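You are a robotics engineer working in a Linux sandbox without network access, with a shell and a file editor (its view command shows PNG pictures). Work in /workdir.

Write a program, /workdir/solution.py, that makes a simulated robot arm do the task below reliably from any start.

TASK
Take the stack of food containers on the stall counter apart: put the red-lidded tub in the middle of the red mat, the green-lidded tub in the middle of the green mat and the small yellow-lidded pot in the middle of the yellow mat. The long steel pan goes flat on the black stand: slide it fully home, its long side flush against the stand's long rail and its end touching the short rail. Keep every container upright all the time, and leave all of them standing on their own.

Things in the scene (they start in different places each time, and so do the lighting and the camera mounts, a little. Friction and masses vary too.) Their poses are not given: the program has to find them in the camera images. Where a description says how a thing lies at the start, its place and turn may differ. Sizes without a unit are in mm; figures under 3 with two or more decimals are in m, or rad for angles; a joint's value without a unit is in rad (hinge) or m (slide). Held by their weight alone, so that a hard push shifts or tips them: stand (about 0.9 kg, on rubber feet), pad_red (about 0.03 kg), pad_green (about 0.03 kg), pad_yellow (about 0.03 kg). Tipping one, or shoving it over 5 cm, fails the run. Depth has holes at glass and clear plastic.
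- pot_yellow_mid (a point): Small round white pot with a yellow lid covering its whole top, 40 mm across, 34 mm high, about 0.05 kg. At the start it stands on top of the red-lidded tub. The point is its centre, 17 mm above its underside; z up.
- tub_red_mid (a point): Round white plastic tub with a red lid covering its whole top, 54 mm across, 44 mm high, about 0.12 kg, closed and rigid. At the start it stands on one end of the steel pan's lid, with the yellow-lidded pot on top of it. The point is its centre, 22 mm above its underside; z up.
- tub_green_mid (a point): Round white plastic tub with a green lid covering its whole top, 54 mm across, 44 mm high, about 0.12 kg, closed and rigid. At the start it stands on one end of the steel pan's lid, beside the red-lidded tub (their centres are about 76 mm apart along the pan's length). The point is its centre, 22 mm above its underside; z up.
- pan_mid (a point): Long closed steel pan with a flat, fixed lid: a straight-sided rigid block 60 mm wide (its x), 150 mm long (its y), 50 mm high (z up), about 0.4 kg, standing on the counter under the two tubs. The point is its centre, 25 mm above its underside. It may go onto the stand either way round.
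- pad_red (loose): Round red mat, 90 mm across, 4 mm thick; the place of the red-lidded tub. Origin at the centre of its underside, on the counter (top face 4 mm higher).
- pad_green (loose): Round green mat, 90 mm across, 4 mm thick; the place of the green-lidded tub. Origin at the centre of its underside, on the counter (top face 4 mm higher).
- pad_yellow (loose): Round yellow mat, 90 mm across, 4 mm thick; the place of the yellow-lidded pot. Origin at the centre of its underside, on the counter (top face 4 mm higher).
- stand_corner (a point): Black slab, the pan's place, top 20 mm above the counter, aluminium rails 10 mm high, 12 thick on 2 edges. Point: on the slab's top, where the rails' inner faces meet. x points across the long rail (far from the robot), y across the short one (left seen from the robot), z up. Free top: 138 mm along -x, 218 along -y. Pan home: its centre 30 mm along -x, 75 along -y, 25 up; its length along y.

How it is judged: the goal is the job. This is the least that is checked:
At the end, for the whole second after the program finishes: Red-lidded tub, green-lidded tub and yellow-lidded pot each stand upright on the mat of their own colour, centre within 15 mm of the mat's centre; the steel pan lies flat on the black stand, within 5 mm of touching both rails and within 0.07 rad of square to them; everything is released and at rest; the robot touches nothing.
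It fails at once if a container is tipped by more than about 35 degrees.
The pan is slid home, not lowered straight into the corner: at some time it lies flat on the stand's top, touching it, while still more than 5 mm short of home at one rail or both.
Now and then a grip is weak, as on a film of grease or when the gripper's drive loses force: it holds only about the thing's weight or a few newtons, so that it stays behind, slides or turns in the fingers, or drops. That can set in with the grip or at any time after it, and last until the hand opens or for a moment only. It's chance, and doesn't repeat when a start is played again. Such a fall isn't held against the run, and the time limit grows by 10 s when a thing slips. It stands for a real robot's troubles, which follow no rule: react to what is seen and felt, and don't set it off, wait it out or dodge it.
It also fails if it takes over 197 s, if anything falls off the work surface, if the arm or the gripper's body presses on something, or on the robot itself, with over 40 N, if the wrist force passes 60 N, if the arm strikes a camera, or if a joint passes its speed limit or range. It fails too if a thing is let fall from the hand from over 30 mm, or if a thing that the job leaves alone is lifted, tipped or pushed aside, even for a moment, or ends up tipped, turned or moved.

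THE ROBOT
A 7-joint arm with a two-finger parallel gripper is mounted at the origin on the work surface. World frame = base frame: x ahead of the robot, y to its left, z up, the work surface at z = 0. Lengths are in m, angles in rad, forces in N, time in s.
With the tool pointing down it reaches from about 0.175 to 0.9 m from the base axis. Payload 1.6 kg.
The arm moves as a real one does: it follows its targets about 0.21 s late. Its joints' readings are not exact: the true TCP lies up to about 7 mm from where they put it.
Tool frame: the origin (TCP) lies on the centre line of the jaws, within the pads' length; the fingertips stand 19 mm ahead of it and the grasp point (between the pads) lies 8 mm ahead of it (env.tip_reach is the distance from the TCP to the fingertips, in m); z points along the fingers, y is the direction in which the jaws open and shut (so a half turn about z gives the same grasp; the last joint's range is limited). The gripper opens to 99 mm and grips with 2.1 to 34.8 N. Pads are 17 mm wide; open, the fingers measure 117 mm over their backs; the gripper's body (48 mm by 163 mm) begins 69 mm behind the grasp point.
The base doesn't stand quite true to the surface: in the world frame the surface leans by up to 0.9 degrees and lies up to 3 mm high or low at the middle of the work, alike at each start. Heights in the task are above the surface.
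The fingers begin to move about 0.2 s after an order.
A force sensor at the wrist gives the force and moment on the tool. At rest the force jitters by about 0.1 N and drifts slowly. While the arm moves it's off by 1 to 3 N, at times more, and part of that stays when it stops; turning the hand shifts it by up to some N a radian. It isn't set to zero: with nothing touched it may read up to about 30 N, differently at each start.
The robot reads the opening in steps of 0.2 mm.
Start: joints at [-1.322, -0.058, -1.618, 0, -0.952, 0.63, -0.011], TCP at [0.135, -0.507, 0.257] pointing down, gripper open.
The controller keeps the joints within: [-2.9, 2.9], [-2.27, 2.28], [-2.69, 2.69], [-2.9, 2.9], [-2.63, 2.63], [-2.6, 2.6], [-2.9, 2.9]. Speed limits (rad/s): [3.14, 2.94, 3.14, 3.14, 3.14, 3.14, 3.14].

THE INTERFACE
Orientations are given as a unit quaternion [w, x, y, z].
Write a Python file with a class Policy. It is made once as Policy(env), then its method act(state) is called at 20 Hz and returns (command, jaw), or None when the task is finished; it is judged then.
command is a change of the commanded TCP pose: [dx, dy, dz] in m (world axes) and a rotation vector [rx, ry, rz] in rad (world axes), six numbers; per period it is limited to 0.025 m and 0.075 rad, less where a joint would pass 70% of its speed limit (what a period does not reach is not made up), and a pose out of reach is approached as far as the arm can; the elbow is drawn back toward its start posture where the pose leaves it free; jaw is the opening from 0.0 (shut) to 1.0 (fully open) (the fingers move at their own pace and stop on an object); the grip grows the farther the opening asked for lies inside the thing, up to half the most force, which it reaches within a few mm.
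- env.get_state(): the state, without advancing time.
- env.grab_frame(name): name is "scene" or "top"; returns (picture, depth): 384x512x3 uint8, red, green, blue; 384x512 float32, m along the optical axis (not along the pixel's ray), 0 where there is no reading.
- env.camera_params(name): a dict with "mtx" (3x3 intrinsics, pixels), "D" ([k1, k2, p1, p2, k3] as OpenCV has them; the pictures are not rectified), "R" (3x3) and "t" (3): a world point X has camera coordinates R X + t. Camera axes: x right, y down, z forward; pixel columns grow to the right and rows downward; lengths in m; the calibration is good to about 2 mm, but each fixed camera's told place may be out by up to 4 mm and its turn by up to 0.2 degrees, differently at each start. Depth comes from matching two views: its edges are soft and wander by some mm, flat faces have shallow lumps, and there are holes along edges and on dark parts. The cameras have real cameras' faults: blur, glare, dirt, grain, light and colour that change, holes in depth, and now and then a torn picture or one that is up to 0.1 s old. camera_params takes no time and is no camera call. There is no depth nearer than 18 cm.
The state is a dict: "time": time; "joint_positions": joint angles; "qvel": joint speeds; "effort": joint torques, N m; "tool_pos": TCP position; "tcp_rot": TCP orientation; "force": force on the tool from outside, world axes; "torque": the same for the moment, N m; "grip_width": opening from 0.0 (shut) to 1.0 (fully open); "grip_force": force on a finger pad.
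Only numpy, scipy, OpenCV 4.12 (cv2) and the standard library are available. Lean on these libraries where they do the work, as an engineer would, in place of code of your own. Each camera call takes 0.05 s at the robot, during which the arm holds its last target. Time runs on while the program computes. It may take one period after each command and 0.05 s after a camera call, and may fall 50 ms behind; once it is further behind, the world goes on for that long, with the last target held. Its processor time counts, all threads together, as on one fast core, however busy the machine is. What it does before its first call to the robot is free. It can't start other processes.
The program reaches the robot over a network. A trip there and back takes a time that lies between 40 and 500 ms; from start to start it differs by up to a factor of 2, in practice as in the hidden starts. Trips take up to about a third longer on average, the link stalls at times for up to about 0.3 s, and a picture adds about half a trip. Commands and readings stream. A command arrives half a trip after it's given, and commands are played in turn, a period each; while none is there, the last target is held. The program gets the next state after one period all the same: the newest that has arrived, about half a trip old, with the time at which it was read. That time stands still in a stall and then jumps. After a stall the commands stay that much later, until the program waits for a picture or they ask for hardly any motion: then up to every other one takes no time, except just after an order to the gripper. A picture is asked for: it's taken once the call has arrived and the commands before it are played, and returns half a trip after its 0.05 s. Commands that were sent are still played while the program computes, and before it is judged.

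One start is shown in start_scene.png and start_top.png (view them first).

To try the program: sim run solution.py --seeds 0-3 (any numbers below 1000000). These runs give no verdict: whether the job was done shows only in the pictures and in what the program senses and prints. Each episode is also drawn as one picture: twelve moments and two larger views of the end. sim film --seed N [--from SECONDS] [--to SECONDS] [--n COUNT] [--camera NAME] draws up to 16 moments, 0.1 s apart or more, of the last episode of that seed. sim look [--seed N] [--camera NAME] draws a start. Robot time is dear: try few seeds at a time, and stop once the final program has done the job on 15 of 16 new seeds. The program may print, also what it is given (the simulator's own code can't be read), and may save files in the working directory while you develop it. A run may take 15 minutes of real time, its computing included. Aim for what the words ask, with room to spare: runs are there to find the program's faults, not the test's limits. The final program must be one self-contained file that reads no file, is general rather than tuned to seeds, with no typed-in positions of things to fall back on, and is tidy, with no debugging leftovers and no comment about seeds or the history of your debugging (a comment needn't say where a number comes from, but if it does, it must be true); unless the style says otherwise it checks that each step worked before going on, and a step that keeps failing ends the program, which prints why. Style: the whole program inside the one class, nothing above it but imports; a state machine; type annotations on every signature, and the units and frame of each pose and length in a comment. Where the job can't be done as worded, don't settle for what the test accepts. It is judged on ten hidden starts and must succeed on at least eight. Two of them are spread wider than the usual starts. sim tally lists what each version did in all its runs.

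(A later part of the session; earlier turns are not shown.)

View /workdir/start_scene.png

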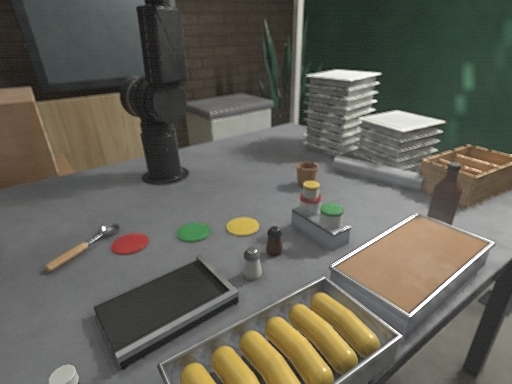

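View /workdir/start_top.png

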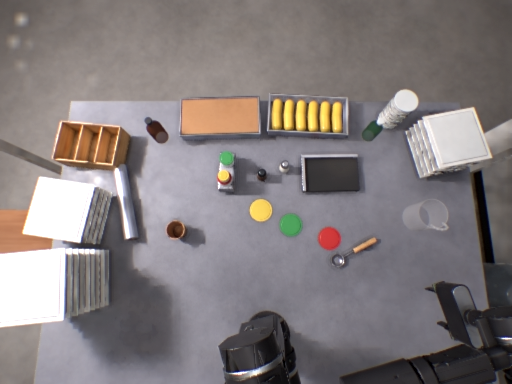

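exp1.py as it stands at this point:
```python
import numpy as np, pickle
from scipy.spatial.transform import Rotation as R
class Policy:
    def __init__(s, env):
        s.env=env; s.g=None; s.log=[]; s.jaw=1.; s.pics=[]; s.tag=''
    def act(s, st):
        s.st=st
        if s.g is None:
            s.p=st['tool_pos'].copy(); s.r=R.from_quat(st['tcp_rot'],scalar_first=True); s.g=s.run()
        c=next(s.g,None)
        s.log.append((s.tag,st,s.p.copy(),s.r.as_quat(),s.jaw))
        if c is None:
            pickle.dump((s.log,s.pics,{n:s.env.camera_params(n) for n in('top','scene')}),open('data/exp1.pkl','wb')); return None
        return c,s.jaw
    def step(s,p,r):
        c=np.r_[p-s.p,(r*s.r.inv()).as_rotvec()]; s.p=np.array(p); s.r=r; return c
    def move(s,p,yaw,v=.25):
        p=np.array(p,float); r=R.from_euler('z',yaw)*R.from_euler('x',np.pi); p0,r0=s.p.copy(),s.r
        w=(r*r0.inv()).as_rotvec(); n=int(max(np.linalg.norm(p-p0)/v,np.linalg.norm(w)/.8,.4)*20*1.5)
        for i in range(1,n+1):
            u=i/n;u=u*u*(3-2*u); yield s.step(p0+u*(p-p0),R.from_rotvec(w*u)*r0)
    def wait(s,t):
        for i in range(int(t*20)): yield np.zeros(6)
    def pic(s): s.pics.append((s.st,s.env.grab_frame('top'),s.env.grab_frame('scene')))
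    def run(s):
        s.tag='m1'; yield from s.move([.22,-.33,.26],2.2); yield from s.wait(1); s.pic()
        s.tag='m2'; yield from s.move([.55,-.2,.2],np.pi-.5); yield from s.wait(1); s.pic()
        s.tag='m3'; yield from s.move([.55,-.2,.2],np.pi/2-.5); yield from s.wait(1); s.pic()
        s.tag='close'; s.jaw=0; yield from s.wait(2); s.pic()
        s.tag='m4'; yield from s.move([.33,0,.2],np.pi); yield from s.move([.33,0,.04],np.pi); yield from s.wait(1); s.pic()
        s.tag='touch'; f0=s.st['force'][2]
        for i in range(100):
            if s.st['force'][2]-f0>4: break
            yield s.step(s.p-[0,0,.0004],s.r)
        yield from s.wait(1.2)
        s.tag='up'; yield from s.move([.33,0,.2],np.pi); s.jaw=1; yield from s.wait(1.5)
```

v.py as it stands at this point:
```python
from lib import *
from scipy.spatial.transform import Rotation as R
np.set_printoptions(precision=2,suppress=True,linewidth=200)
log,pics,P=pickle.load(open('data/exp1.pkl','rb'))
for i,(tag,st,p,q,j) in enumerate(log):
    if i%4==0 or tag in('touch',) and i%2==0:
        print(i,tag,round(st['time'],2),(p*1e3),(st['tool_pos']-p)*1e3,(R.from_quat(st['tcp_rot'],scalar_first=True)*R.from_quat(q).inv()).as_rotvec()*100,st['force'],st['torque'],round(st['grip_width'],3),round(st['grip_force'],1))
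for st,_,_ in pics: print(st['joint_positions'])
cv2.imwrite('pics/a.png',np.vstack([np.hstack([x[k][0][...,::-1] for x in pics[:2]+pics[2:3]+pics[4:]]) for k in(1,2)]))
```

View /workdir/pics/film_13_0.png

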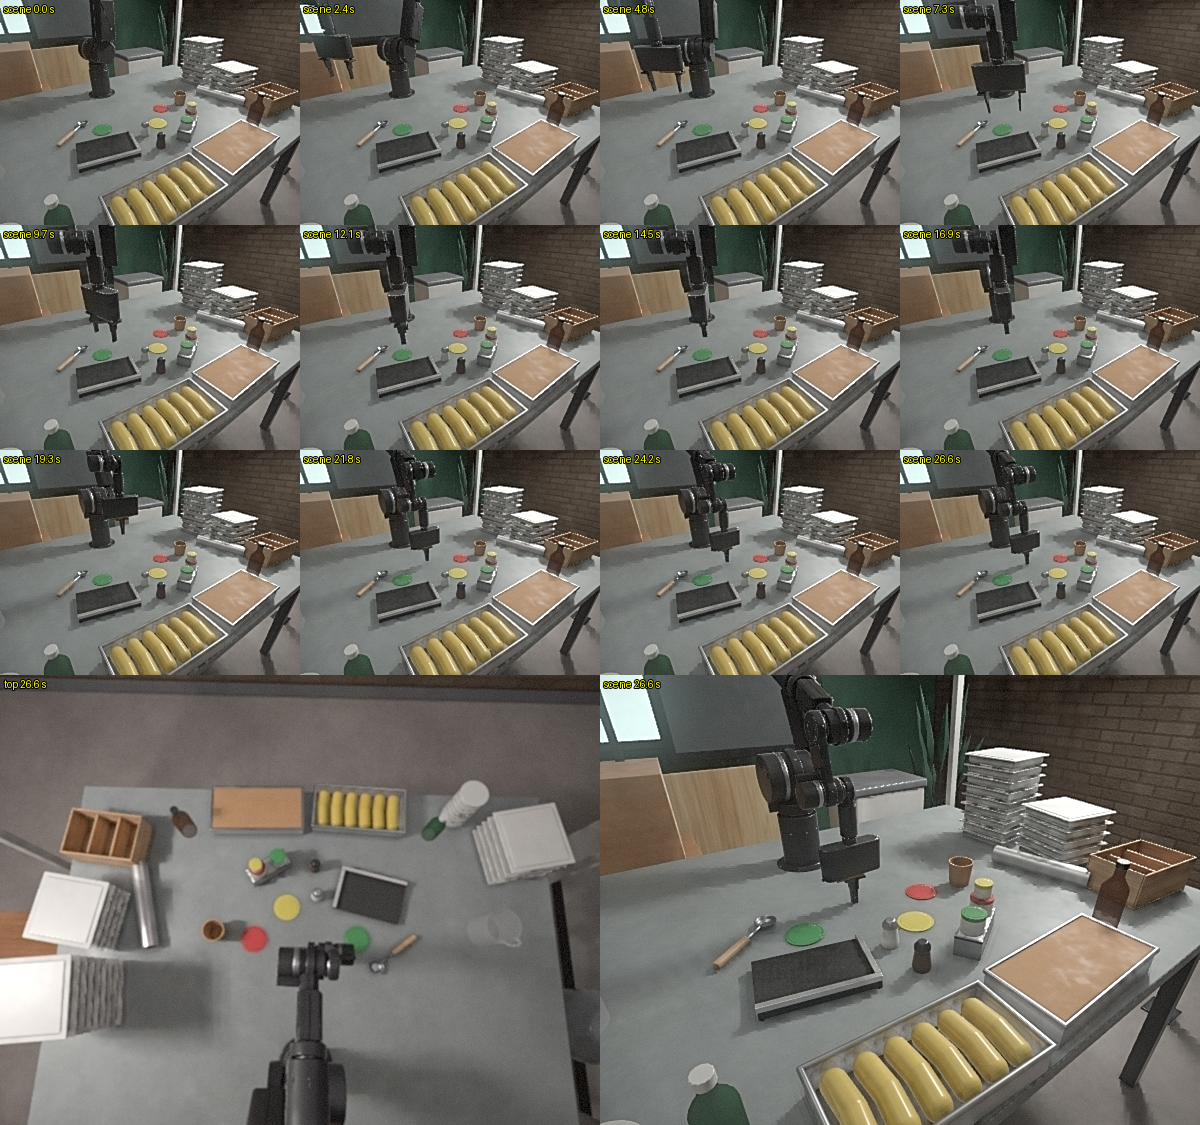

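```bash
cd /workdir; python3 - <<'E'
s=open('exp1.py').read()
s=s.replace("        if c is None:\n            pickle.dump((s.log,s.pics,{n:s.env.camera_params(n) for n in('top','scene')}),open('data/exp1.pkl','wb')); return None","        pickle.dump(s.log[-1],s.f); s.f.flush()\n        if c is None: return None")
s=s.replace("s.tag=''","s.tag=''; s.f=open('data/exp1.log','wb')")
s=s.replace("s.tag='touch';","pickle.dump((s.pics,{n:s.env.camera_params(n) for n in('top','scene')}),open('data/exp1.pkl','wb')); s.tag='touch';").replace("[.33,0,.04]","[.33,0,.03]").replace(".0004]",".00015]").replace("range(100)","range(150)").replace(">4:",">2.5:")
open('exp1.py','w').write(s)
s=open('v.py').read()
s=s.replace("log,pics,P=","log=readlog('data/exp1.log');pics,P=")
open('v.py','w').write(s)
open('lib.py','a').write('''
def readlog(fn):
    f=open(fn,'rb'); L=[]
    while True:
        try: L.append(pickle.load(f))
        except Exception: return L
''')
E
sim run exp1.py --seeds 0; python3 v.py
```

View /workdir/pics/a.png

```text
seed 0: ran (31.99 s)
  peaks (forces smoothed over 0.04 s; joint_speed as a share of its limit): {'wrist_N': 27.13, 'joint_speed': 0.26}
seed 0 drawn, picture: /workdir/pics/film_14_0.png
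1 run
0 m1 0.0 [ 135.26 -506.02  256.86] [-0.47 -0.97 -0.02] [ 0.   0.  -0.2] [ 2.97  5.68 -9.51] [ 0.19 -0.19 -0.06] 1.001 0.0
4 m1 0.0 [ 145.12 -485.53  257.23] [-10.33 -21.46  -0.38] [ 0.02  0.01 -4.48] [ 2.97  5.68 -9.51] [ 0.19 -0.19 -0.06] 1.001 0.0
8 m1 0.23 [ 163.72 -446.9   257.92] [-28.92 -60.07  -1.08] [  0.05   0.02 -12.54] [ 2.95  5.66 -9.57] [ 0.19 -0.18 -0.05] 1.001 0.0
12 m1 0.42 [ 185.68 -401.28  258.73] [ -50.05 -104.31   -1.9 ] [  0.03   0.02 -21.67] [ 2.44  5.12 -9.3 ] [ 0.16 -0.18 -0.05] 1.001 0.0
16 m1 0.59 [ 205.63 -359.85  259.47] [ -63.14 -131.36   -2.72] [  0.16   0.07 -27.36] [  1.96   5.46 -10.13] [ 0.17 -0.18 -0.05] 1.001 0.0
20 m1 0.78 [ 218.18 -333.78  259.93] [ -59.79 -125.14   -1.43] [ -0.01  -0.01 -26.1 ] [ 1.83  5.58 -9.38] [ 0.2  -0.17 -0.06] 1.001 0.0
24 m1 1.01 [ 220. -330.  260.] [-37.87 -80.02   0.02] [ -0.14  -0.08 -16.74] [ 2.93  5.95 -9.87] [ 0.22 -0.17 -0.05] 1.001 0.0
28 m1 1.2 [ 220. -330.  260.] [-18.59 -39.75   1.06] [-0.26 -0.16 -8.32] [ 3.04  6.49 -9.85] [ 0.24 -0.18 -0.04] 1.001 0.0
32 m1 1.44 [ 220. -330.  260.] [-3.03 -7.01  1.73] [-0.35 -0.23 -1.36] [ 2.48  5.78 -9.65] [ 0.27 -0.17 -0.03] 1.001 0.0
36 m1 1.64 [ 220. -330.  260.] [-0.32 -1.49  0.74] [-0.14 -0.1  -0.2 ] [ 2.51  5.64 -9.42] [ 0.22 -0.16 -0.04] 1.001 0.0
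40 m1 1.78 [ 220. -330.  260.] [-0.23 -0.93  0.37] [-0.06 -0.04 -0.13] [ 1.95  5.77 -9.79] [ 0.24 -0.15 -0.04] 1.001 0.0
44 m2 3.17 [ 222.08 -329.18  259.62] [-1.98 -1.19  1.02] [-0.11 -0.08 -0.27] [ 2.12  5.86 -9.97] [ 0.22 -0.16 -0.04] 1.001 0.0
48 m2 3.37 [ 237.48 -323.11  256.82] [-17.39  -7.25   3.81] [-0.11 -0.08 -2.34] [ 2.22  5.67 -9.74] [ 0.24 -0.17 -0.04] 1.001 0.0
52 m2 3.63 [ 265.24 -312.18  251.77] [-45.15 -18.19   8.86] [-0.11 -0.08 -6.05] [ 2.16  5.79 -9.96] [ 0.24 -0.17 -0.04] 1.001 0.0
56 m2 3.84 [ 302.16 -297.63  245.06] [-80.84 -32.01  15.48] [ -0.11  -0.09 -10.85] [ 2.01  5.51 -9.49] [ 0.22 -0.14 -0.04] 1.001 0.0
60 m2 3.97 [ 345.07 -280.73  237.26] [-118.38  -46.43   22.04] [ -0.06  -0.05 -15.86] [ 1.73  5.58 -9.8 ] [ 0.22 -0.15 -0.04] 1.001 0.0
64 m2 4.23 [ 390.75 -262.73  228.95] [-135.14  -53.65   25.15] [ -0.08  -0.07 -18.08] [ 1.83  4.99 -9.3 ] [ 0.22 -0.14 -0.04] 1.001 0.0
68 m2 4.4 [ 436.05 -244.89  220.72] [-153.06  -60.79   28.44] [ -0.07  -0.08 -20.44] [ 1.28  5.86 -9.45] [ 0.23 -0.13 -0.04] 1.001 0.0
72 m2 4.63 [ 477.75 -228.46  213.14] [-147.95  -58.87   27.57] [ -0.06  -0.08 -19.71] [ 2.24  5.83 -9.76] [ 0.23 -0.13 -0.04] 1.001 0.0
76 m2 4.77 [ 512.68 -214.7   206.79] [-153.2   -61.16   28.54] [ -0.1   -0.15 -20.42] [ 1.06  4.69 -9.34] [ 0.24 -0.13 -0.04] 1.001 0.0
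80 m2 4.97 [ 537.65 -204.86  202.25] [-130.81  -52.19   24.37] [ -0.07  -0.12 -17.4 ] [ 1.87  5.11 -9.67] [ 0.25 -0.12 -0.03] 1.001 0.0
84 m2 5.2 [ 549.47 -200.21  200.1 ] [-93.4  -37.17  17.29] [ -0.04  -0.07 -12.38] [  1.78   4.85 -10.23] [ 0.25 -0.14 -0.03] 1.001 0.0
88 m2 5.41 [ 550. -200.  200.] [-53.94 -21.34   9.77] [-0.02 -0.04 -7.1 ] [  1.26   6.08 -10.18] [ 0.25 -0.13 -0.03] 1.001 0.0
92 m2 5.53 [ 550. -200.  200.] [-34.09 -13.33   5.92] [-0.01 -0.01 -4.45] [ 1.84  5.37 -9.36] [ 0.25 -0.13 -0.02] 1.001 0.0
96 m2 5.83 [ 550. -200.  200.] [-5.27 -2.3   1.11] [-0.03 -0.06 -0.73] [ 1.81  5.27 -9.56] [ 0.26 -0.13 -0.02] 1.001 0.0
100 m2 5.96 [ 550. -200.  200.] [-1.51 -0.95  0.75] [-0.06 -0.09 -0.22] [ 1.61  5.44 -9.67] [ 0.24 -0.11 -0.03] 1.001 0.0
104 m2 6.12 [ 550. -200.  200.] [-0.44 -0.72  1.29] [-0.11 -0.2  -0.09] [ 1.4   5.54 -9.63] [ 0.26 -0.11 -0.03] 1.001 0.0
108 m3 7.62 [ 550. -200.  200.] [ 0.08 -0.42  0.65] [-0.08 -0.11  1.22] [ 1.38  5.54 -9.74] [ 0.26 -0.11 -0.03] 1.001 0.0
112 m3 7.8 [ 550. -200.  200.] [ 0.07 -0.42  0.65] [-0.08 -0.11  6.31] [ 1.54  5.58 -9.6 ] [ 0.26 -0.11 -0.02] 1.001 0.0
116 m3 7.98 [ 550. -200.  200.] [ 0.12 -0.44  0.65] [-0.09 -0.12 14.81] [ 1.54  5.49 -9.69] [ 0.26 -0.11 -0.03] 1.001 0.0
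120 m3 8.21 [ 550. -200.  200.] [ 0.15 -0.44  0.66] [-0.1  -0.12 24.14] [ 1.19  5.56 -9.28] [ 0.24 -0.1  -0.03] 1.001 0.0
124 m3 8.34 [ 550. -200.  200.] [ 0.18 -0.46  0.68] [-0.11 -0.13 34.52] [ 1.33  5.28 -9.04] [ 0.24 -0.11 -0.03] 1.001 0.0
128 m3 8.62 [ 550. -200.  200.] [ 0.14 -0.34  0.63] [-0.1  -0.1  39.84] [ 1.62  4.97 -9.74] [ 0.24 -0.12 -0.03] 1.001 0.0
132 m3 8.79 [ 550. -200.  200.] [ 0.16 -0.29  0.64] [-0.1  -0.09 46.36] [ 2.13  5.62 -9.59] [ 0.24 -0.13 -0.04] 1.001 0.0
136 m3 9.02 [ 550. -200.  200.] [ 0.18 -0.23  0.63] [-0.1  -0.09 49.77] [ 1.86  5.61 -9.41] [ 0.22 -0.13 -0.04] 1.001 0.0
140 m3 9.2 [ 550. -200.  200.] [ 0.21 -0.2   0.63] [-0.1  -0.08 52.76] [ 2.35  5.37 -9.71] [ 0.22 -0.16 -0.05] 1.001 0.0
144 m3 9.41 [ 550. -200.  200.] [ 0.24 -0.19  0.63] [-0.11 -0.06 51.57] [ 2.26  5.67 -9.02] [ 0.21 -0.16 -0.05] 1.001 0.0
148 m3 9.57 [ 550. -200.  200.] [ 0.26 -0.21  0.62] [-0.11 -0.05 53.42] [ 2.91  5.59 -9.42] [ 0.19 -0.17 -0.05] 1.001 0.0
152 m3 9.81 [ 550. -200.  200.] [ 0.3  -0.23  0.64] [-0.12 -0.05 46.12] [ 3.1   5.47 -9.46] [ 0.17 -0.2  -0.06] 1.001 0.0
156 m3 10.02 [ 550. -200.  200.] [ 0.34 -0.24  0.62] [-0.12 -0.04 38.74] [ 3.04  5.88 -9.93] [ 0.16 -0.2  -0.06] 1.001 0.0
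160 m3 10.21 [ 550. -200.  200.] [ 0.38 -0.26  0.64] [-0.12 -0.04 30.41] [ 3.23  5.58 -9.72] [ 0.14 -0.2  -0.06] 1.001 0.0
164 m3 10.43 [ 550. -200.  200.] [ 0.41 -0.27  0.64] [-0.11 -0.04 18.58] [ 4.01  5.29 -9.43] [ 0.13 -0.21 -0.07] 1.001 0.0
168 m3 10.61 [ 550. -200.  200.] [ 0.42 -0.28  0.63] [-0.11 -0.04  9.88] [ 4.01  4.8  -9.54] [ 0.12 -0.2  -0.06] 1.001 0.0
172 m3 10.73 [ 550. -200.  200.] [ 0.44 -0.28  0.63] [-0.11 -0.04  5.44] [ 4.    4.88 -9.59] [ 0.11 -0.2  -0.07] 1.001 0.0
176 m3 11.03 [ 550. -200.  200.] [ 0.2  -0.34  0.63] [-0.11  0.04  0.52] [ 4.04  4.99 -9.53] [ 0.1  -0.2  -0.07] 1.001 0.0
180 m3 11.21 [ 550. -200.  200.] [ 0.15 -0.35  0.65] [-0.12  0.05  0.08] [ 3.96  5.02 -9.77] [ 0.1  -0.2  -0.06] 1.001 0.0
184 close 11.38 [ 550. -200.  200.] [ 0.12 -0.36  0.64] [-0.12  0.06  0.02] [ 3.88  4.78 -9.83] [ 0.1  -0.2  -0.07] 1.001 0.0
188 close 12.79 [ 550. -200.  200.] [ 0.09 -0.36  0.63] [-0.12  0.07  0.  ] [ 4.02  5.07 -9.71] [ 0.11 -0.2  -0.06] 1.001 0.0
192 close 12.99 [ 550. -200.  200.] [ 0.09 -0.35  0.64] [-0.12  0.07  0.01] [ 4.01  4.94 -9.54] [ 0.1  -0.2  -0.06] 1.001 0.0
196 close 13.17 [ 550. -200.  200.] [ 0.09 -0.36  0.64] [-0.12  0.07  0.01] [ 3.95  5.1  -9.62] [ 0.1  -0.2  -0.07] 0.99 0.0
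200 close 13.36 [ 550. -200.  200.] [ 0.09 -0.36  0.64] [-0.12  0.07  0.01] [ 3.89  5.07 -9.72] [ 0.11 -0.2  -0.05] 0.552 0.0
204 close 13.58 [ 550. -200.  200.] [ 0.09 -0.36  0.65] [-0.12  0.07  0.01] [ 3.96  5.06 -9.64] [ 0.11 -0.2  -0.06] 0.031 0.0
208 close 13.77 [ 550. -200.  200.] [ 0.08 -0.35  0.64] [-0.12  0.08  0.01] [ 3.94  5.04 -9.6 ] [ 0.11 -0.2  -0.07] 0.004 0.0
212 close 13.93 [ 550. -200.  200.] [ 0.07 -0.35  0.63] [-0.12  0.08  0.01] [ 4.07  4.9  -9.57] [ 0.11 -0.2  -0.06] 0.004 0.0
216 close 14.19 [ 550. -200.  200.] [ 0.06 -0.35  0.63] [-0.11  0.08  0.01] [ 3.99  4.89 -9.67] [ 0.1  -0.21 -0.07] 0.004 0.0
220 close 14.37 [ 550. -200.  200.] [ 0.08 -0.36  0.64] [-0.12  0.08  0.  ] [ 3.87  5.03 -9.65] [ 0.11 -0.2  -0.06] 0.004 0.0
224 m4 14.58 [ 549.89 -199.9   200.  ] [ 0.18 -0.45  0.64] [-0.12  0.08 -0.1 ] [ 4.06  5.12 -9.83] [ 0.1  -0.21 -0.06] 0.004 0.0
228 m4 15.88 [ 547.34 -197.58  200.  ] [ 2.73 -2.78  0.65] [-0.12  0.08 -2.5 ] [ 3.98  4.92 -9.57] [ 0.1  -0.19 -0.06] 0.004 0.0
232 m4 16.06 [ 541.69 -192.44  200.  ] [ 8.39 -7.9   0.65] [-0.12  0.07 -7.82] [ 4.11  4.93 -9.79] [ 0.11 -0.2  -0.05] 0.004 0.0
236 m4 16.24 [ 533.3  -184.82  200.  ] [ 16.67 -15.48   0.66] [ -0.11   0.09 -15.51] [ 4.05  4.86 -9.59] [ 0.11 -0.2  -0.06] 0.004 0.0
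240 m4 16.4 [ 522.56 -175.06  200.  ] [ 26.21 -24.29   0.56] [ -0.11   0.11 -24.54] [ 3.75  4.7  -9.51] [ 0.1  -0.2  -0.06] 0.004 0.0
244 m4 16.65 [ 509.83 -163.49  200.  ] [ 33.84 -31.15   0.53] [ -0.12   0.08 -31.76] [ 4.15  4.97 -9.46] [ 0.11 -0.22 -0.06] 0.004 0.0
248 m4 16.76 [ 495.49 -150.44  200.  ] [ 44.51 -40.8    0.64] [ -0.13   0.05 -41.82] [ 3.96  5.32 -9.56] [ 0.11 -0.22 -0.06] 0.004 0.0
252 m4 16.98 [ 479.89 -136.26  200.  ] [ 50.52 -46.24   0.78] [ -0.15   0.01 -47.47] [ 3.73  5.16 -9.48] [ 0.13 -0.21 -0.06] 0.004 0.0
256 m4 17.23 [ 463.41 -121.28  200.  ] [ 52.1  -47.68   0.83] [ -0.15  -0.01 -48.99] [ 3.98  4.96 -9.53] [ 0.14 -0.21 -0.07] 0.004 0.0
260 m4 17.44 [ 446.43 -105.84  200.  ] [ 54.87 -50.19   0.89] [ -0.15  -0.04 -51.6 ] [  3.39   5.11 -10.32] [ 0.15 -0.21 -0.05] 0.004 0.0
264 m4 17.64 [429.3  -90.27 200.  ] [ 56.9  -52.05   0.94] [ -0.15  -0.06 -53.54] [ 3.89  6.09 -9.95] [ 0.16 -0.21 -0.05] 0.004 0.0
268 m4 17.88 [412.41 -74.92 200.  ] [ 54.92 -50.27   0.98] [ -0.15  -0.09 -51.69] [ 3.3   6.07 -9.91] [ 0.19 -0.19 -0.05] 0.004 0.0
272 m4 18.07 [396.12 -60.11 200.  ] [ 54.35 -49.79   1.02] [ -0.15  -0.12 -51.18] [ 2.68  6.25 -9.44] [ 0.21 -0.19 -0.06] 0.004 0.0
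276 m4 18.23 [380.8  -46.18 200.  ] [ 56.15 -51.46   1.04] [ -0.14  -0.14 -52.88] [ 1.99  4.94 -9.89] [ 0.21 -0.16 -0.04] 0.004 0.0
280 m4 18.38 [366.82 -33.47 200.  ] [ 58.06 -53.24   1.05] [ -0.14  -0.16 -54.69] [ 2.64  6.1  -8.79] [ 0.23 -0.16 -0.03] 0.004 0.0
284 m4 18.67 [354.55 -22.32 200.  ] [ 46.12 -42.49   1.06] [ -0.14  -0.19 -43.49] [  1.76   5.26 -10.03] [ 0.25 -0.14 -0.03] 0.004 0.0
288 m4 18.83 [344.36 -13.06 200.  ] [ 43.26 -39.93   1.06] [ -0.14  -0.21 -40.79] [ 1.48  6.36 -9.48] [ 0.25 -0.12 -0.03] 0.004 0.0
292 m4 19.07 [336.63  -6.03 200.  ] [ 34.12 -31.72   1.06] [ -0.14  -0.22 -32.2 ] [ 0.61  5.06 -9.67] [ 0.25 -0.09 -0.02] 0.004 0.0
296 m4 19.27 [331.72  -1.56 200.  ] [ 25.81 -24.22   1.05] [ -0.14  -0.24 -24.37] [ 0.66  5.07 -9.71] [ 0.25 -0.08 -0.02] 0.004 0.0
300 m4 19.39 [330.   0. 200.] [ 21.03 -19.9    1.04] [ -0.14  -0.24 -19.88] [ 1.09  5.05 -9.79] [ 0.25 -0.07 -0.01] 0.004 0.0
304 m4 19.66 [330.     0.   182.32] [ 9.19 -9.12 18.69] [-0.13 -0.25 -8.67] [ 0.69  5.28 -9.52] [ 0.25 -0.05 -0.01] 0.004 0.0
308 m4 19.8 [330.     0.   140.16] [ 4.84 -4.9  60.69] [-0.07 -0.2  -4.51] [ 0.8   5.04 -9.6 ] [ 0.26 -0.06 -0.  ] 0.004 0.0
312 m4 20.04 [330.     0.    89.84] [  0.88  -1.13 110.76] [-0.03 -0.16 -0.72] [ 0.74  4.8  -9.29] [ 0.26 -0.05  0.  ] 0.004 0.0
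316 m4 20.26 [330.     0.    47.68] [  0.87  -0.61 141.7 ] [-0.03 -0.4  -0.09] [ 1.11  4.65 -8.69] [ 0.25 -0.05 -0.  ] 0.004 0.0
320 m4 20.46 [330.   0.  30.] [  0.47  -0.47 123.42] [-0.01 -0.18 -0.02] [ 0.58  4.86 -9.28] [ 0.25 -0.04 -0.01] 0.004 0.0
324 m4 20.61 [330.   0.  30.] [ 0.21 -0.44 87.85] [-0.01 -0.05 -0.01] [ 1.52  4.79 -9.83] [ 0.25 -0.04  0.  ] 0.004 0.0
328 m4 20.87 [330.   0.  30.] [-1.14 -0.39 28.8 ] [ 0.01  0.3  -0.01] [  1.05   4.68 -10.03] [ 0.25 -0.05 -0.01] 0.004 0.0
332 m4 21.07 [330.   0.  30.] [-1.35 -0.39  4.35] [ 0.01  0.36 -0.01] [ 1.16  4.62 -9.98] [ 0.25 -0.04 -0.  ] 0.004 0.0
336 m4 21.21 [330.   0.  30.] [ 0.24 -0.39  2.12] [-0.   -0.13  0.01] [ 0.89  4.66 -9.3 ] [ 0.25 -0.05  0.  ] 0.004 0.0
340 m4 21.45 [330.   0.  30.] [ 0.81 -0.38  1.58] [-0.01 -0.36  0.01] [ 0.94  4.86 -9.41] [ 0.24 -0.05 -0.  ] 0.004 0.0
342 touch 22.78 [330.    0.   29.7] [-0.06 -0.35  0.82] [-0.   -0.11  0.01] [ 0.98  4.82 -9.61] [ 0.25 -0.05 -0.  ] 0.004 0.0
344 touch 22.89 [330.    0.   29.4] [ 0.02 -0.35  1.18] [-0.   -0.13  0.01] [ 1.02  5.02 -9.38] [ 0.25 -0.04 -0.01] 0.004 0.0
346 touch 22.99 [330.    0.   29.1] [ 0.05 -0.36  1.52] [-0.   -0.13  0.  ] [ 0.93  4.99 -9.48] [ 0.24 -0.05  0.  ] 0.004 0.0
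348 touch 23.06 [330.    0.   28.8] [ 0.06 -0.36  1.82] [-0.   -0.14  0.01] [ 0.83  4.81 -9.45] [ 0.25 -0.05  0.  ] 0.004 0.0
350 touch 23.16 [330.    0.   28.5] [ 0.06 -0.36  2.13] [-0.   -0.13  0.01] [ 0.78  4.89 -9.35] [ 0.25 -0.05 -0.02] 0.004 0.0
352 touch 23.29 [330.    0.   28.2] [ 0.09 -0.36  2.36] [-0.   -0.14  0.01] [ 0.98  4.98 -9.44] [ 0.24 -0.05 -0.01] 0.004 0.0
354 touch 23.4 [330.    0.   27.9] [ 0.09 -0.36  2.47] [-0.   -0.14  0.  ] [ 0.93  4.85 -9.41] [ 0.25 -0.06  0.  ] 0.004 0.0
356 touch 23.47 [330.    0.   27.6] [ 0.07 -0.36  2.61] [-0.   -0.12  0.01] [ 0.87  4.73 -9.5 ] [ 0.24 -0.05  0.  ] 0.004 0.0
358 touch 23.49 [330.    0.   27.3] [ 0.06 -0.36  2.85] [-0.   -0.12  0.  ] [ 1.05  5.07 -9.39] [ 0.26 -0.04  0.  ] 0.004 0.0
360 touch 23.59 [330.   0.  27.] [ 0.04 -0.36  2.92] [-0.   -0.11  0.  ] [ 1.16  4.75 -9.36] [ 0.25 -0.05 -0.  ] 0.004 0.0
362 touch 23.77 [330.    0.   26.7] [ 0.31 -0.36  2.8 ] [-0.   -0.17  0.01] [ 0.86  4.74 -9.41] [ 0.25 -0.05 -0.  ] 0.004 0.0
364 touch 23.86 [330.    0.   26.4] [ 0.21 -0.36  2.72] [-0.   -0.15  0.01] [ 0.91  4.69 -9.55] [ 0.25 -0.05  0.01] 0.004 0.0
366 touch 23.98 [330.    0.   26.1] [ 0.12 -0.36  2.56] [-0.   -0.14  0.01] [ 0.84  4.63 -9.63] [ 0.24 -0.05 -0.  ] 0.004 0.0
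368 touch 24.06 [330.    0.   25.8] [ 0.1  -0.36  2.58] [-0.   -0.14  0.  ] [ 0.9   4.72 -9.78] [ 0.24 -0.05  0.  ] 0.004 0.0
370 touch 24.06 [330.    0.   25.5] [ 0.1  -0.36  2.88] [-0.   -0.14  0.  ] [ 0.9   4.72 -9.78] [ 0.24 -0.05  0.  ] 0.004 0.0
372 touch 24.06 [330.    0.   25.2] [ 0.1  -0.36  3.18] [-0.   -0.14  0.  ] [ 0.9   4.72 -9.78] [ 0.24 -0.05  0.  ] 0.004 0.0
374 touch 24.38 [330.    0.   24.9] [ 0.08 -0.35  2.57] [-0.   -0.14  0.01] [ 0.97  4.68 -9.53] [ 0.24 -0.06 -0.01] 0.004 0.0
376 touch 24.48 [330.    0.   24.6] [ 0.07 -0.36  2.62] [-0.   -0.13  0.01] [ 0.81  4.62 -9.46] [ 0.24 -0.04 -0.  ] 0.004 0.0
378 touch 24.53 [330.    0.   24.3] [ 0.06 -0.36  2.83] [-0.   -0.13  0.  ] [ 0.88  4.6  -9.41] [ 0.25 -0.06 -0.01] 0.004 0.0
380 touch 24.63 [330.   0.  24.] [ 0.1  -0.36  3.01] [-0.   -0.14  0.  ] [ 0.85  4.81 -9.53] [ 0.24 -0.05 -0.01] 0.004 0.0
382 touch 24.7 [330.    0.   23.7] [ 0.12 -0.35  3.19] [-0.   -0.15  0.  ] [ 0.74  4.8  -9.56] [ 0.24 -0.05 -0.01] 0.004 0.0
384 touch 24.8 [330.    0.   23.4] [ 0.09 -0.35  3.2 ] [-0.   -0.14  0.  ] [ 0.8   5.06 -9.39] [ 0.25 -0.05 -0.01] 0.004 0.0
386 touch 24.97 [330.    0.   23.1] [ 0.07 -0.35  2.99] [-0.   -0.14  0.  ] [ 0.75  4.87 -9.36] [ 0.24 -0.05  0.  ] 0.004 0.0
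388 touch 25.07 [330.    0.   22.8] [ 0.08 -0.36  3.  ] [-0.   -0.14  0.  ] [ 0.95  4.82 -9.46] [ 0.25 -0.05 -0.  ] 0.004 0.0
390 touch 25.13 [330.    0.   22.5] [ 0.07 -0.36  3.09] [-0.   -0.14  0.  ] [ 0.92  4.78 -9.54] [ 0.25 -0.05  0.  ] 0.004 0.0
392 touch 25.23 [330.    0.   22.2] [ 0.07 -0.36  3.1 ] [-0.   -0.14  0.  ] [ 0.97  4.54 -9.52] [ 0.25 -0.06 -0.01] 0.004 0.0
394 touch 25.38 [330.    0.   21.9] [ 0.07 -0.36  2.97] [-0.   -0.14  0.  ] [ 0.9   4.72 -9.45] [ 0.25 -0.05  0.  ] 0.004 0.0
396 touch 25.47 [330.    0.   21.6] [ 0.08 -0.35  3.  ] [-0.   -0.14  0.  ] [ 0.99  4.77 -9.47] [ 0.25 -0.05 -0.  ] 0.004 0.0
398 touch 25.59 [330.    0.   21.3] [ 0.08 -0.36  2.92] [-0.   -0.14  0.  ] [ 1.03  4.72 -9.28] [ 0.25 -0.05 -0.  ] 0.004 0.0
400 touch 25.69 [330.   0.  21.] [ 0.09 -0.36  2.94] [-0.   -0.14  0.  ] [ 0.8   4.75 -9.22] [ 0.25 -0.05 -0.01] 0.004 0.0
402 touch 25.78 [330.    0.   20.7] [ 0.08 -0.35  2.96] [-0.   -0.14  0.  ] [ 0.99  4.89 -9.23] [ 0.25 -0.05  0.  ] 0.004 0.0
404 touch 25.78 [330.    0.   20.4] [ 0.08 -0.35  3.26] [-0.   -0.14  0.  ] [ 0.99  4.89 -9.23] [ 0.25 -0.05  0.  ] 0.004 0.0
406 touch 25.91 [330.    0.   20.1] [ 0.08 -0.36  3.18] [-0.   -0.14  0.  ] [ 0.82  4.76 -9.26] [ 0.25 -0.05 -0.  ] 0.004 0.0
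408 touch 26.07 [330.    0.   19.8] [ 0.07 -0.36  2.98] [-0.   -0.14  0.  ] [ 1.    4.69 -9.23] [ 0.24 -0.05 -0.  ] 0.004 0.0
410 touch 26.2 [330.    0.   19.5] [ 0.09 -0.36  2.91] [-0.   -0.14 -0.  ] [ 0.72  4.55 -9.43] [ 0.24 -0.05 -0.  ] 0.004 0.0
412 touch 26.3 [330.    0.   19.2] [ 0.08 -0.36  2.9 ] [-0.   -0.14  0.  ] [ 0.94  4.74 -9.61] [ 0.26 -0.05 -0.01] 0.004 0.0
414 touch 26.34 [330.    0.   18.9] [ 0.08 -0.36  3.08] [-0.   -0.14  0.  ] [ 0.87  4.54 -9.51] [ 0.25 -0.05 -0.  ] 0.004 0.0
416 touch 26.44 [330.    0.   18.6] [ 0.09 -0.36  3.08] [-0.   -0.14  0.  ] [ 0.88  4.59 -9.41] [ 0.24 -0.05 -0.01] 0.004 0.0
418 touch 26.58 [330.     0.    18.45] [ 0.09 -0.36  2.88] [-0.   -0.13  0.  ] [ 0.3   4.68 -6.38] [ 0.23  0.03 -0.01] 0.004 1.5
420 touch 26.68 [330.     0.    18.45] [ 0.1  -0.36  2.81] [-0.   -0.12  0.  ] [-0.37  4.76 -1.73] [ 0.24  0.18 -0.01] 0.004 3.9
422 touch 26.79 [330.     0.    18.45] [ 0.09 -0.36  2.76] [-0.  -0.1  0. ] [-1.12  4.76  2.47] [ 0.22  0.33 -0.02] 0.004 6.0
424 touch 26.89 [330.     0.    18.45] [ 0.1  -0.37  2.74] [-0.   -0.08  0.  ] [-1.73  4.84  5.21] [ 0.23  0.45 -0.02] 0.004 7.3
426 touch 26.92 [330.     0.    18.45] [ 0.11 -0.36  2.74] [-0.   -0.08  0.  ] [-1.91  4.73  5.84] [ 0.24  0.49 -0.01] 0.004 7.7
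428 touch 26.92 [330.     0.    18.45] [ 0.11 -0.36  2.74] [-0.   -0.08  0.  ] [-1.91  4.73  5.84] [ 0.24  0.49 -0.01] 0.004 7.7
430 touch 27.2 [330.     0.    18.45] [ 0.15 -0.36  2.69] [-0.   -0.01  0.  ] [-4.4   4.76 14.3 ] [ 0.26  0.95 -0.01] 0.004 11.9
432 touch 27.26 [330.     0.    18.45] [ 0.15 -0.37  2.68] [-0.  0.  0.] [-4.72  4.99 15.3 ] [ 0.25  1.04 -0.01] 0.004 12.4
434 touch 27.39 [330.     0.    18.45] [ 0.14 -0.36  2.67] [-0.    0.02  0.  ] [-5.19  5.   16.13] [ 0.25  1.11 -0.01] 0.004 12.9
436 touch 27.49 [330.     0.    18.45] [ 0.16 -0.36  2.68] [-0.    0.02  0.  ] [-5.1   5.02 16.47] [0.25 1.12 0.  ] 0.004 12.9
438 touch 27.59 [330.     0.    18.45] [ 0.15 -0.36  2.67] [-0.    0.02  0.  ] [-5.28  4.99 16.6 ] [ 0.25  1.15 -0.01] 0.004 13.0
440 touch 27.68 [330.     0.    18.45] [ 0.14 -0.36  2.66] [-0.    0.02  0.  ] [-5.37  4.95 16.54] [ 0.25  1.16 -0.02] 0.004 13.1
444 up 27.83 [330.     0.    28.51] [ 0.15 -0.36 -7.38] [-0.    0.03  0.  ] [-5.66  5.02 16.67] [ 0.25  1.17 -0.01] 0.004 13.1
448 up 28.04 [330.     0.    65.52] [  0.15  -0.36 -44.4 ] [0.   0.03 0.  ] [-5.55  4.91 16.87] [ 0.25  1.2  -0.01] 0.004 13.1
452 up 28.3 [330.    0.  115.7] [  0.14  -0.36 -94.45] [0. 0. 0.] [-1.66  4.93  0.54] [ 0.23  0.46 -0.01] 0.004 5.0
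456 up 28.42 [330.     0.   164.01] [  -1.19   -0.33 -139.3 ] [0.  0.2 0. ] [ 0.18  4.7  -9.94] [ 0.24 -0.04  0.  ] 0.004 0.0
460 up 28.68 [330.     0.   195.37] [   0.81   -0.37 -126.3 ] [-0.   -0.22  0.  ] [ 0.99  4.32 -9.22] [ 0.25 -0.07 -0.  ] 0.004 0.0
464 up 28.82 [330.   0. 200.] [   3.65   -0.43 -102.46] [-0.02 -1.19  0.  ] [ 0.85  4.06 -8.72] [ 0.25 -0.07 -0.  ] 0.004 0.0
468 up 29.08 [330.   0. 200.] [ -2.49  -0.31 -81.23] [0.02 0.83 0.  ] [  0.59   4.89 -10.2 ] [ 0.24 -0.03 -0.  ] 0.004 0.0
472 up 29.28 [330.   0. 200.] [  1.52  -0.38 -35.05] [-0.01 -0.4   0.  ] [ 0.11  4.28 -9.41] [ 0.25 -0.05 -0.  ] 0.004 0.0
476 up 29.48 [330.   0. 200.] [ 1.32 -0.38 -6.44] [-0.01 -0.47  0.  ] [ 1.04  4.96 -9.04] [ 0.24 -0.05  0.  ] 0.004 0.0
480 up 29.69 [330.   0. 200.] [-0.26 -0.35 -1.14] [0.   0.03 0.  ] [ 1.04  4.7  -9.86] [ 0.24 -0.05  0.  ] 0.194 0.0
484 up 29.9 [330.   0. 200.] [-0.27 -0.35 -0.11] [0.   0.01 0.  ] [ 0.93  4.98 -9.81] [ 0.25 -0.05 -0.  ] 0.746 0.0
488 up 30.09 [330.   0. 200.] [-0.21 -0.35  0.39] [-0.   -0.05  0.  ] [ 1.01  4.71 -9.63] [ 0.24 -0.05  0.  ] 0.994 0.0
492 up 30.15 [330.   0. 200.] [-0.23 -0.35  0.44] [-0.   -0.05  0.  ] [ 0.86  4.67 -9.5 ] [ 0.24 -0.05 -0.  ] 0.999 0.0
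[-1.   -0.4  -1.88  0.   -1.09  0.56 -0.06]
[-0.36  0.12 -1.55 -0.   -0.86  0.61  0.14]
[-0.36  0.12 -1.55 -0.   -0.86  0.61  1.71]
[-0.36  0.12 -1.55 -0.   -0.86  0.61  1.71]
[-0.02 -0.39 -2.34 -0.   -0.94  0.25 -0.02]
```

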